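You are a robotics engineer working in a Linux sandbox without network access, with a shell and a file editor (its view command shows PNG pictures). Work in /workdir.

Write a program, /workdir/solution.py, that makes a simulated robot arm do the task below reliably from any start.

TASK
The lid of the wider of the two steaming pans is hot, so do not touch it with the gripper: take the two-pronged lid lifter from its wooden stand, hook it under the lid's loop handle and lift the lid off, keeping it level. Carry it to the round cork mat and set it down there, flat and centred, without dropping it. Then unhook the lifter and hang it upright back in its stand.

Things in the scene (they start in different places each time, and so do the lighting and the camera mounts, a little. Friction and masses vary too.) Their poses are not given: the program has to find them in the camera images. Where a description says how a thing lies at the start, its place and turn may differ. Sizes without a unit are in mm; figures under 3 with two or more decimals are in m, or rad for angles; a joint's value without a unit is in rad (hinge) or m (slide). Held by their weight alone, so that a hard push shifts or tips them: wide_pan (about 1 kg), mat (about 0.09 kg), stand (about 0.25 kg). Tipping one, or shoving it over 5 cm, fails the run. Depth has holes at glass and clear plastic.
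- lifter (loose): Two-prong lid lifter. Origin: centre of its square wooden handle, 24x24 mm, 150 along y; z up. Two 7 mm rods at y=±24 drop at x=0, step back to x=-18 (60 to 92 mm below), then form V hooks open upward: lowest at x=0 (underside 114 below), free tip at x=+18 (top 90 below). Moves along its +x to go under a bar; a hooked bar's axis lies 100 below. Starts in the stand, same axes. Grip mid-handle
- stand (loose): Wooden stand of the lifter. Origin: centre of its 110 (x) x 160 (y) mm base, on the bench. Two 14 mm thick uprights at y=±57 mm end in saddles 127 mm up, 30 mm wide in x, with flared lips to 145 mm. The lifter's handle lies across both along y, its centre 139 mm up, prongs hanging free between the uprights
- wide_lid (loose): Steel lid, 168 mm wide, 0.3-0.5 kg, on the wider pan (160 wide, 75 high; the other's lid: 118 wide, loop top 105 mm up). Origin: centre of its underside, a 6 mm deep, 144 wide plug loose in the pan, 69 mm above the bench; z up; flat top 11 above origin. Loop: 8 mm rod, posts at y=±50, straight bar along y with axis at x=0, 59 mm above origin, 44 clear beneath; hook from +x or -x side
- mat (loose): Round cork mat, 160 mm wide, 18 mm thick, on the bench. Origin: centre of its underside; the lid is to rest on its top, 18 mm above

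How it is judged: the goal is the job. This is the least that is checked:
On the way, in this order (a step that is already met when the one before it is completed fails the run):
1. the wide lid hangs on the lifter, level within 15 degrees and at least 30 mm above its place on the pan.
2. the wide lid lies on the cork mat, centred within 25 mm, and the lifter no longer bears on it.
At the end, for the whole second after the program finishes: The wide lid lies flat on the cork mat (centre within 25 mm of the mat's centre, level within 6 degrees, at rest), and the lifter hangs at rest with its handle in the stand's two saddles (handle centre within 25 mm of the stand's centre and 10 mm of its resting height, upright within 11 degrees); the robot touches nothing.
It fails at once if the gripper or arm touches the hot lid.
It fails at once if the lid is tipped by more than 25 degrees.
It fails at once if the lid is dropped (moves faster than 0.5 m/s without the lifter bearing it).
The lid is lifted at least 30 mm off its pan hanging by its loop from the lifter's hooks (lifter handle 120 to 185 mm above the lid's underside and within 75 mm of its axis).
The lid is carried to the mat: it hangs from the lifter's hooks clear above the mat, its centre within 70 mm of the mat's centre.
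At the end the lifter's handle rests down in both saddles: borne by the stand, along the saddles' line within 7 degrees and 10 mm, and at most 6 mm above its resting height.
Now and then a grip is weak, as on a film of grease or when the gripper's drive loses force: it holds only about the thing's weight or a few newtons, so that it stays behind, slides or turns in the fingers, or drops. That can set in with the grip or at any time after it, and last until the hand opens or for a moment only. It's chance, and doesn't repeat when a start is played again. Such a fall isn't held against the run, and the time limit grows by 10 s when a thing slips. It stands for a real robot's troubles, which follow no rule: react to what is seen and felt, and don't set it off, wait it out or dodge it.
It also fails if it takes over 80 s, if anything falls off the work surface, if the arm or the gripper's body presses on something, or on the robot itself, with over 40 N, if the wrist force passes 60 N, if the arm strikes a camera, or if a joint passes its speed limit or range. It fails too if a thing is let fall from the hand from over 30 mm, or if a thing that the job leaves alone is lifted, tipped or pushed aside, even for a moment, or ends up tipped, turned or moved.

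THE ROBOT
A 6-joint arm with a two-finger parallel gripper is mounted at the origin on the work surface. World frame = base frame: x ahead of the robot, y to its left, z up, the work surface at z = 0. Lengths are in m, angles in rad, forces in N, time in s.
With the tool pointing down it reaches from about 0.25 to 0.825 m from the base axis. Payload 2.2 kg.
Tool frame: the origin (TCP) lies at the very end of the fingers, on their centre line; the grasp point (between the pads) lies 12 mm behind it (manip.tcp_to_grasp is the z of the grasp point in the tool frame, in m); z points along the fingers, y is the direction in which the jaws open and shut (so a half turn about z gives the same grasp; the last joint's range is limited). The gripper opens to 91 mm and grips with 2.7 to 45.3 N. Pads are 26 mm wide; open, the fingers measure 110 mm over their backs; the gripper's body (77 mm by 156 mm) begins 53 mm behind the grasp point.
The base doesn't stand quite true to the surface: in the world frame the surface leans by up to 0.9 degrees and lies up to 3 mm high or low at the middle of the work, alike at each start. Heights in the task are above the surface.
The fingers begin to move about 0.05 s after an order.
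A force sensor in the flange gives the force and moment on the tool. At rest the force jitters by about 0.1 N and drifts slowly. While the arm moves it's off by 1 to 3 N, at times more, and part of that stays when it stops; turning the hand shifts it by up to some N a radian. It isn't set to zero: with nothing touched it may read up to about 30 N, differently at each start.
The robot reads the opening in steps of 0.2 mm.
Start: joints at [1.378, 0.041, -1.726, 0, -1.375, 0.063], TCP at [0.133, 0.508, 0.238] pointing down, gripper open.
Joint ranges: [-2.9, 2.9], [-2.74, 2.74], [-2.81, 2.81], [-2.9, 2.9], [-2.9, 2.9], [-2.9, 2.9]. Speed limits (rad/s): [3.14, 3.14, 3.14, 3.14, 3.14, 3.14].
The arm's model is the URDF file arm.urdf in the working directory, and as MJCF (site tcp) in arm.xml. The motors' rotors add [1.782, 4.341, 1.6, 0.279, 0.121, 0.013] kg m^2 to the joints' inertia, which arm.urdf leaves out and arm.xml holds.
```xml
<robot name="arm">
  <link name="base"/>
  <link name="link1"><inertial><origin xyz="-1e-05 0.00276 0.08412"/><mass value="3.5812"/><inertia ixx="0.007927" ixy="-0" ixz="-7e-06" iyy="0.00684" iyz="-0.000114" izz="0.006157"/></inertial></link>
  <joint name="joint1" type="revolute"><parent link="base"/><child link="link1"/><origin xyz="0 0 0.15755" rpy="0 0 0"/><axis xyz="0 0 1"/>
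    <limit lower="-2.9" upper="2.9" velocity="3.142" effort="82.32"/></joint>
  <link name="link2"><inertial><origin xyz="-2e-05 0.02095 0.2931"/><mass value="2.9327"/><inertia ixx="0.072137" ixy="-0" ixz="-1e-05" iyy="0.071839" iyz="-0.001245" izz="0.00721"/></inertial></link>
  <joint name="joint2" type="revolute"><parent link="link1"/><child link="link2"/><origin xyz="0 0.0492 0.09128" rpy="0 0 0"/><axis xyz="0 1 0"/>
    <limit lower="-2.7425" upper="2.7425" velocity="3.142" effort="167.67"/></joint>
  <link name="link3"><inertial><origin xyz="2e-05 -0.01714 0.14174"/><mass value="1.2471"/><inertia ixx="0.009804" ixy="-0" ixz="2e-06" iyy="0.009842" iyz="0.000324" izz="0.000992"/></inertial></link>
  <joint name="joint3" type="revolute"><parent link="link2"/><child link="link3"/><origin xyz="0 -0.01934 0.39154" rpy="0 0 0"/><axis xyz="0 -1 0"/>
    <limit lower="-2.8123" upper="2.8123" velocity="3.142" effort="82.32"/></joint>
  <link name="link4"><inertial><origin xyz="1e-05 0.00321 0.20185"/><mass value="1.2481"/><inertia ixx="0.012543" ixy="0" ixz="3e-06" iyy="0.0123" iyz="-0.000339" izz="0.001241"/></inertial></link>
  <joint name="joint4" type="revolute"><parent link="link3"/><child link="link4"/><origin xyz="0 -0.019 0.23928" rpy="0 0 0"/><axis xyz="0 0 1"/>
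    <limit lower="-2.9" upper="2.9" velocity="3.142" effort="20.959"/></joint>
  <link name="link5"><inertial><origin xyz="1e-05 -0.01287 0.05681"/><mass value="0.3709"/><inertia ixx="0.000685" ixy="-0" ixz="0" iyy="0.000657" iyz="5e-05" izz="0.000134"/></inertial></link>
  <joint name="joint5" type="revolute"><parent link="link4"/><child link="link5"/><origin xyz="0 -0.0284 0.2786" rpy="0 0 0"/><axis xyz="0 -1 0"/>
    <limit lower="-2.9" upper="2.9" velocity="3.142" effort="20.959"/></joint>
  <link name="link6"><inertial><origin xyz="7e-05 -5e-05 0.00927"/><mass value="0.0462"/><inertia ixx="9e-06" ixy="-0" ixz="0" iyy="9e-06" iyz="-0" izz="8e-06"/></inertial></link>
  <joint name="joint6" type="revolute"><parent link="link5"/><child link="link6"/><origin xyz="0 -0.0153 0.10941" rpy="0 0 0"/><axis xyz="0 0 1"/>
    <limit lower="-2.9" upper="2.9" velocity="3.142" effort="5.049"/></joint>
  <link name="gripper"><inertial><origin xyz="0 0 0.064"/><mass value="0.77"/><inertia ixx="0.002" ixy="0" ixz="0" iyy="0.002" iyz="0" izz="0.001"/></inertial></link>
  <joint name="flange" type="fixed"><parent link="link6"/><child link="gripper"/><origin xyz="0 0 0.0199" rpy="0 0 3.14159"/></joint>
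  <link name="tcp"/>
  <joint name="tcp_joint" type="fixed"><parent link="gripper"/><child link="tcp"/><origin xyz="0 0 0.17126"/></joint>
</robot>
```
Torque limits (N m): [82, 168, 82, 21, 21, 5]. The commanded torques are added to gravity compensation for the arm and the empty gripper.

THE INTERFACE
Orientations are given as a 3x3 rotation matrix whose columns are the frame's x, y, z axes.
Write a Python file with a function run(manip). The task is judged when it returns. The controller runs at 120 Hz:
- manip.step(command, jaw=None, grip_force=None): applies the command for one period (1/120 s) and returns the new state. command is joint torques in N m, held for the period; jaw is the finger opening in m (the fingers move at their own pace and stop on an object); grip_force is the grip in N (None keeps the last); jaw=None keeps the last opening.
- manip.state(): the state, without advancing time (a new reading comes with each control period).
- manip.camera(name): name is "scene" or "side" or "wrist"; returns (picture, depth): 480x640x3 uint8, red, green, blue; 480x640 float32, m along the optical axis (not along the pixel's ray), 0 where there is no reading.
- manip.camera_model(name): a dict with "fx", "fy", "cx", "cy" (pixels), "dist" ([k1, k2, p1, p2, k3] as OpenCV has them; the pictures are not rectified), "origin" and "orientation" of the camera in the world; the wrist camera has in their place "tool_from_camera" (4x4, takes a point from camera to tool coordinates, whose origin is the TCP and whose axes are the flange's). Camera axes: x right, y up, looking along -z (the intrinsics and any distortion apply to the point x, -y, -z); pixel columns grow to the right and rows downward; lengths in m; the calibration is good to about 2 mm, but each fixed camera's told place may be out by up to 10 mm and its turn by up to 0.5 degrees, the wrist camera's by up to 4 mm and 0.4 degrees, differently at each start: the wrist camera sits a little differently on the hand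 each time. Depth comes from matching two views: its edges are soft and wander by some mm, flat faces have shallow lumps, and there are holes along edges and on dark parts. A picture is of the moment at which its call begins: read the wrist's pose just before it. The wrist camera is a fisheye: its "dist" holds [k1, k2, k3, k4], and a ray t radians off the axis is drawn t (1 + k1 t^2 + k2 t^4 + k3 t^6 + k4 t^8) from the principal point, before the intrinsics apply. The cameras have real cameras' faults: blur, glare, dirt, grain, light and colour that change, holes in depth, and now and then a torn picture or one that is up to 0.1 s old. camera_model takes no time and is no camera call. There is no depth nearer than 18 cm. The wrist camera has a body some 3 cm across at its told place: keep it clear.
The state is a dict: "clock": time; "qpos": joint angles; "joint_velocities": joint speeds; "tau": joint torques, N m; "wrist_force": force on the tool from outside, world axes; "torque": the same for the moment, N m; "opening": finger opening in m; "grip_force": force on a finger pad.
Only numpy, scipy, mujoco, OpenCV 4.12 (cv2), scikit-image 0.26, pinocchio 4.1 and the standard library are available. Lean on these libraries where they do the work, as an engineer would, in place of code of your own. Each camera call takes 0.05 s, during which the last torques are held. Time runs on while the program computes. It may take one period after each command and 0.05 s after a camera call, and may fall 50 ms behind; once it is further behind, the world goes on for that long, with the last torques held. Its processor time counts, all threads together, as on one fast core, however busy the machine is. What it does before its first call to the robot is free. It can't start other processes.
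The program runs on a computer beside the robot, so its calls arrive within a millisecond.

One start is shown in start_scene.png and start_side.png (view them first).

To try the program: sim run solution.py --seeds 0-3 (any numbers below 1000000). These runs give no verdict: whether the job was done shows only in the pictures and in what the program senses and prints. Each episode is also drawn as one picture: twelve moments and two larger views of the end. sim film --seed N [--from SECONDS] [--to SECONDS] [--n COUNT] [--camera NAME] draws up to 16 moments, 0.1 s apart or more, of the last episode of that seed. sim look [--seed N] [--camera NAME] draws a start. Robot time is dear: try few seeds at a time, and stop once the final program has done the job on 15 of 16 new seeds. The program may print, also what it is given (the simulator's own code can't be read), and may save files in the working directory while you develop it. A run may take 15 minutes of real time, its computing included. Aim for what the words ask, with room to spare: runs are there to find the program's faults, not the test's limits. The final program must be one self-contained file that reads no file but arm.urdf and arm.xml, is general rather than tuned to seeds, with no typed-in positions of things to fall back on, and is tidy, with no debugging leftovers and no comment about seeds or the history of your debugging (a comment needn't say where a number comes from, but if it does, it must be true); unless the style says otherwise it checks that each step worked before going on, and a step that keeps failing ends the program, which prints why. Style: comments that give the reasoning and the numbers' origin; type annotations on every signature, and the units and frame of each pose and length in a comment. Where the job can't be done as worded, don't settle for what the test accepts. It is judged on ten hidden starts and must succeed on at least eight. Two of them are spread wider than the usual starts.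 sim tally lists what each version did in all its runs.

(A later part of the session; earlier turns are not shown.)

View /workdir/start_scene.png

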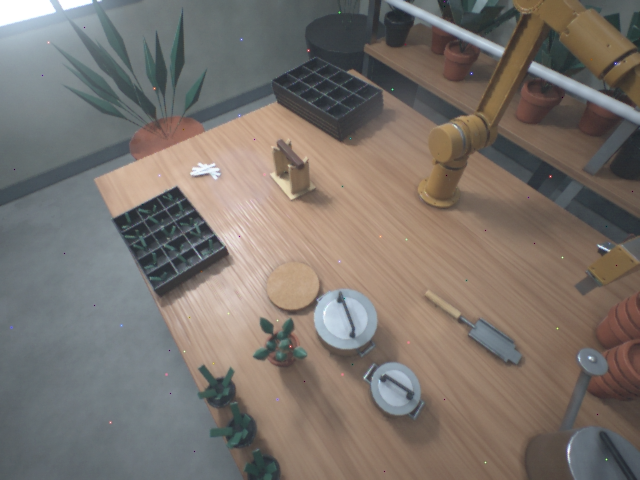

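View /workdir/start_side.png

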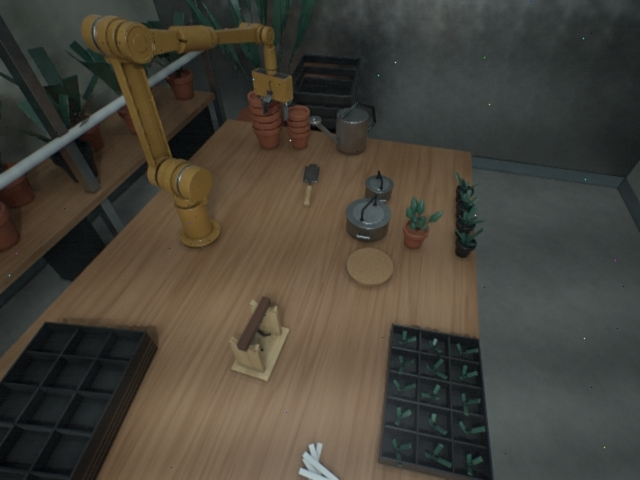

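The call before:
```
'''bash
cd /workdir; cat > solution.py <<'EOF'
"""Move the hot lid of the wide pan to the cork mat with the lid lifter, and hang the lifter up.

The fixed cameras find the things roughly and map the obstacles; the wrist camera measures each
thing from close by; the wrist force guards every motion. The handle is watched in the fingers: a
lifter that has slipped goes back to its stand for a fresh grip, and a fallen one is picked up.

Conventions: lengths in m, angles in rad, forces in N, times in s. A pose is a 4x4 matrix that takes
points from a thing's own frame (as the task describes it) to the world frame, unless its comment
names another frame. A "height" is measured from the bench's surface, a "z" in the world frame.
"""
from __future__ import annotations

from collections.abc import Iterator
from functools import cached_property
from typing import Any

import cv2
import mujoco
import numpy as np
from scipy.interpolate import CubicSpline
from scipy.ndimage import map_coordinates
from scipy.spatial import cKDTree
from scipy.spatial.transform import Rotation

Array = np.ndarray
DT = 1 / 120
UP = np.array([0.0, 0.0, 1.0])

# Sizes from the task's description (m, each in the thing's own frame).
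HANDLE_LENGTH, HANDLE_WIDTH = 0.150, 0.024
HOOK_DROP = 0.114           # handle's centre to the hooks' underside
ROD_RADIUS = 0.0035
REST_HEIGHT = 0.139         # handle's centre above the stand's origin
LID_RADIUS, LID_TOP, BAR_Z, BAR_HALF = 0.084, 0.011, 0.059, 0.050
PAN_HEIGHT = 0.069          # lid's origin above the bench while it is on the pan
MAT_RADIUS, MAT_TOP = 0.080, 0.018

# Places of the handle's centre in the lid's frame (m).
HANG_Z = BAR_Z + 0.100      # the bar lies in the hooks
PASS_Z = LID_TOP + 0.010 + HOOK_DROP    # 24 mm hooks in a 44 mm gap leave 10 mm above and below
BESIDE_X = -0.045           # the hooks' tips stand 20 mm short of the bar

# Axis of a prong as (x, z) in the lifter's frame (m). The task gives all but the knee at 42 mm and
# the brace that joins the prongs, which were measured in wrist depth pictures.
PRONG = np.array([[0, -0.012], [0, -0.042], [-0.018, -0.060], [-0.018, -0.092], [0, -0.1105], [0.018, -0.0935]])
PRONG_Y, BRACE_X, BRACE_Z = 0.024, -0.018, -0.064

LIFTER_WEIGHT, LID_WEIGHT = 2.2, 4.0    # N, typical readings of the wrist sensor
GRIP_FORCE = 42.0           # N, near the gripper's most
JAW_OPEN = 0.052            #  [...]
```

```text
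data/cap1_1799213782268745935.pkl [450. 185.] [655.  -5.] [ 455. -185.] 0.98 0.17896638790810843
2 [454.  183.9  19. ] yaw 0.0 tilt 0.0 0.07 
4 [660.3  -5.4  71.1] yaw 149.7 tilt 1.0 0.09 
6 [663.4  -4.2  71.1] yaw 149.8 tilt 0.6 0.14 
8 [ 464.4 -184.9  144.3] yaw -10.7 tilt 0.8 0.09 [0.12, -0.2] [ 463.8 -188.5    5.3] yaw -10.8 tilt 0.0
10 [ 467.  -186.5  144.3] yaw -10.8 tilt 2.2 0.07 [0.27, 0.0] [ 466.2 -189.4    5.3] yaw -10.7 tilt 0.0
12 [ 466.6 -188.3  144.4] yaw -10.8 tilt 0.9 0.07 [0.31, 0.0] [ 464.9 -192.     5.3] yaw -10.0 tilt 0.0
data/cap1_1799213782635263309.pkl [580. 305.] [505.  35.] [ 410. -320.] 0.92 0.18002657475360126
2 [583.7 307.   15. ] yaw 0.0 tilt 0.0 0.07 
4 [508.4  33.4  70. ] yaw -176.6 tilt 0.8 0.13 
6 [505.1  33.3  69.9] yaw -176.5 tilt 0.8 0.09 
8 [ 409.9 -323.3  144.2] yaw -8.6 tilt 1.5 0.07 [0.11, -0.2] [ 410.5 -322.4    5.4] yaw -8.7 tilt 0.0
10 [ 406.5 -324.7  144.2] yaw -8.8 tilt 2.1 0.07 [0.2, 0.0] [ 407.1 -324.     5.4] yaw -9.3 tilt 0.0
12 [ 405.3 -321.5  144.2] yaw -8.8 tilt 0.7 0.07 [0.27, 0.0] [ 405.1 -320.3    5.4] yaw -8.6 tilt 0.0
data/cap1_1799213782873984773.pkl [485. 110.] [ 615. -155.] [ 565. -370.] 0.85 0.17957956716060633
2 [480.6 117.8  20.1] yaw 0.0 tilt 0.0 0.07 
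4 [ 611.8 -148.1   73.5] yaw 139.4 tilt 1.0 0.09 
6 [ 615.  -147.    73.5] yaw 139.4 tilt 0.8 0.12 
8 [ 563.3 -361.   145.8] yaw 11.5 tilt 0.8 0.09 [0.16, -0.14] [ 563.2 -359.7    6.9] yaw 11.6 tilt 0.0
10 [ 566.  -360.4  145.9] yaw 11.4 tilt 1.0 0.09 [0.22, 0.0] [ 566.9 -359.6    7. ] yaw 10.7 tilt 0.0
12 [ 566.7 -362.8  145.8] yaw 11.2 tilt 1.3 0.07 [0.34, 0.0] [ 566.3 -361.8    7. ] yaw 11.4 tilt 0.0
data/cap1_1799213785022955194.pkl [670. -20.] [465. -25.] [ 550. -220.] 0.93 0.18038608888201646
2 [662.7 -25.   21.9] yaw 0.0 tilt 0.0 0.06 
4 [458.9 -29.6  74.9] yaw -167.6 tilt 0.8 0.21 
6 [460.4 -27.5  74.9] yaw -167.5 tilt 0.6 0.12 
8 [ 545.1 -221.4  146.1] yaw -4.8 tilt 1.5 0.08 [0.16, -0.16] [ 545.4 -223.     7.1] yaw -5.0 tilt 0.0
10 [ 545.8 -220.6  146.1] yaw -4.8 tilt 0.6 0.07 [0.2, 0.0] [ 545.7 -221.6    7.1] yaw -5.0 tilt 0.0
12 [ 546.7 -221.   146.1] yaw -4.8 tilt 1.1 0.08 [0.31, 0.0] [ 546.5 -222.     7.1] yaw -5.0 tilt 0.0
data/nom_1799213967932662785.pkl [  1.3   0.5 -14.5] yaw 0.0 tilt 0.0
gripped [-0.1  0.   0. ] 0.0 0.07 (np.float64(133.3), np.float64(14.4))
raised [-0.1  0.  -1. ] 0.0 0.08 (np.float64(146.4), np.float64(15.1))
up [-0.1  0.  -1. ] 0.0 0.07 
overlid [-0.1  0.  -1. ] 0.0 0.08 
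beside [-1.3  0.  -2.5] 0.0 0.08 (np.float64(134.1), np.float64(1.2))
under [-1.  0.  0.] 0.0 0.08 (np.float64(133.5), np.float64(0.9))
taut [-1.  0. -1.] 0.0 0.08 (np.float64(157.6), np.float64(1.1))
lifted [-0.4  0.  -3. ] 0.0 0.09 (np.float64(157.7), np.float64(1.2))
overmat [-1.3  0.   0.5] 0.0 0.07 (np.float64(157.9), np.float64(1.1))
low [-1.   0.   0.5] 0.0 0.08 (np.float64(157.7), np.float64(1.3))
set [-1.   0.   0.5] 0.0 0.08 (np.float64(134.0), np.float64(1.0))
out [-1.  0.  0.] 0.0 0.08 (np.float64(134.4), np.float64(49.8))
overstand [-0.1  0.  -1. ] 0.0 0.06 
near [-0.1  0.  -1. ] 0.0 0.07 (np.float64(143.4), np.float64(14.7))
seated [-0.1  0.  -0.5] 0.0 0.09 (np.float64(133.9), np.float64(14.6))
data/nom_1799213968076068455.pkl [ -2.6  -1.7 -16. ] yaw 0.0 tilt 0.0
gripped [-0.1  0.   0. ] 0.0 0.08 (np.float64(134.1), np.float64(13.8))
raised [-0.1  0.   0.5] 0.0 0.08 (np.float64(147.4), np.float64(14.1))
up [ 1.4  0.  -1.5] 0.0 0.07 
overlid [ 1.1  0.  -1. ] 0.0 0.08 
beside [ 0.8  0.  -1.5] 0.0 0.08 (np.float64(134.4), np.float64(1.2))
under [ 1.1  0.  -0.5] 0.0 0.07 (np.float64(133.1), np.float64(1.4))
taut [ 1.1  0.  -0.5] 0.0 0.07 (np.float64(157.5), np.float64(2.0))
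lifted [ 0.8  0.  -1. ] 0.0 0.07 (np.float64(157.5), np.float64(1.7))
overmat [ 1.1  0.  -1.5] 0.0 0.07 (np.float64(157.4), np.float64(1.4))
low [ 1.1  0.  -1. ] 0.0 0.08 (np.float64(157.6), np.float64(1.0))
set [ 1.1  0.  -1. ] 0.0 0.07 (np.float64(133.4), np.float64(1.3))
out [ 1.1  0.  -1.5] 0.0 0.07 (np.float64(135.1), np.float64(46.9))
overstand [ 1.4  0.  -1.5] 0.0 0.07 
near [-0.1  0.   0.5] 0.0 0.07 (np.float64(144.1), np.float64(14.1))
seated [-0.1  0.   0. ] 0.0 0.07 (np.float64(134.6), np.float64(13.8))
data/nom_1799213968878179333.pkl [ -2.6  -1.7 -16.5] yaw 0.0 tilt 0.0
gripped [0.2 0.  0. ] 0.0 0.07 (np.float64(134.4), np.float64(13.2))
raised [0.2 0.  0. ] 0.0 0.07 (np.float64(147.6), np.float64(13.6))
up [ 0.2  0.  -0.5] 0.0 0.07 
overlid [-1.9  0.  -0.5] 0.0 0.07 
beside [-1.9  0.  -0.5] 0.0 0.08 (np.float64(134.4), np.float64(1.9))
under [-0.1  0.  -1. ] 0.0 0.08 (np.float64(133.5), np.float64(1.3))
taut [-1.9  0.  -0.5] 0.0 0.08 (np.float64(157.9), np.float64(1.7))
lifted [-1.9  0.  -0.5] 0.0 0.07 (np.float64(158.0), np.float64(1.5))
overmat [-1.9  0.  -0.5] 0.0 0.09 (np.float64(157.9), np.float64(1.4))
low [-1.9  0.  -0.5] 0.0 0.09 (np.float64(158.0), np.float64(1.0))
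set [-1.9  0.  -0.5] 0.0 0.08 (np.float64(133.8), np.float64(1.2))
out [-1.9  0.  -0.5] 0.0 0.08 (np.float64(135.3), np.float64(46.9))
overstand [ 0.2  0.  -0.5] 0.0 0.08 
near [0.2 0.  0. ] 0.0 0.08 (np.float64(144.8), np.float64(13.1))
seated [0.2 0.  0. ] 0.0 0.09 (np.float64(135.1), np.float64(13.1))
```

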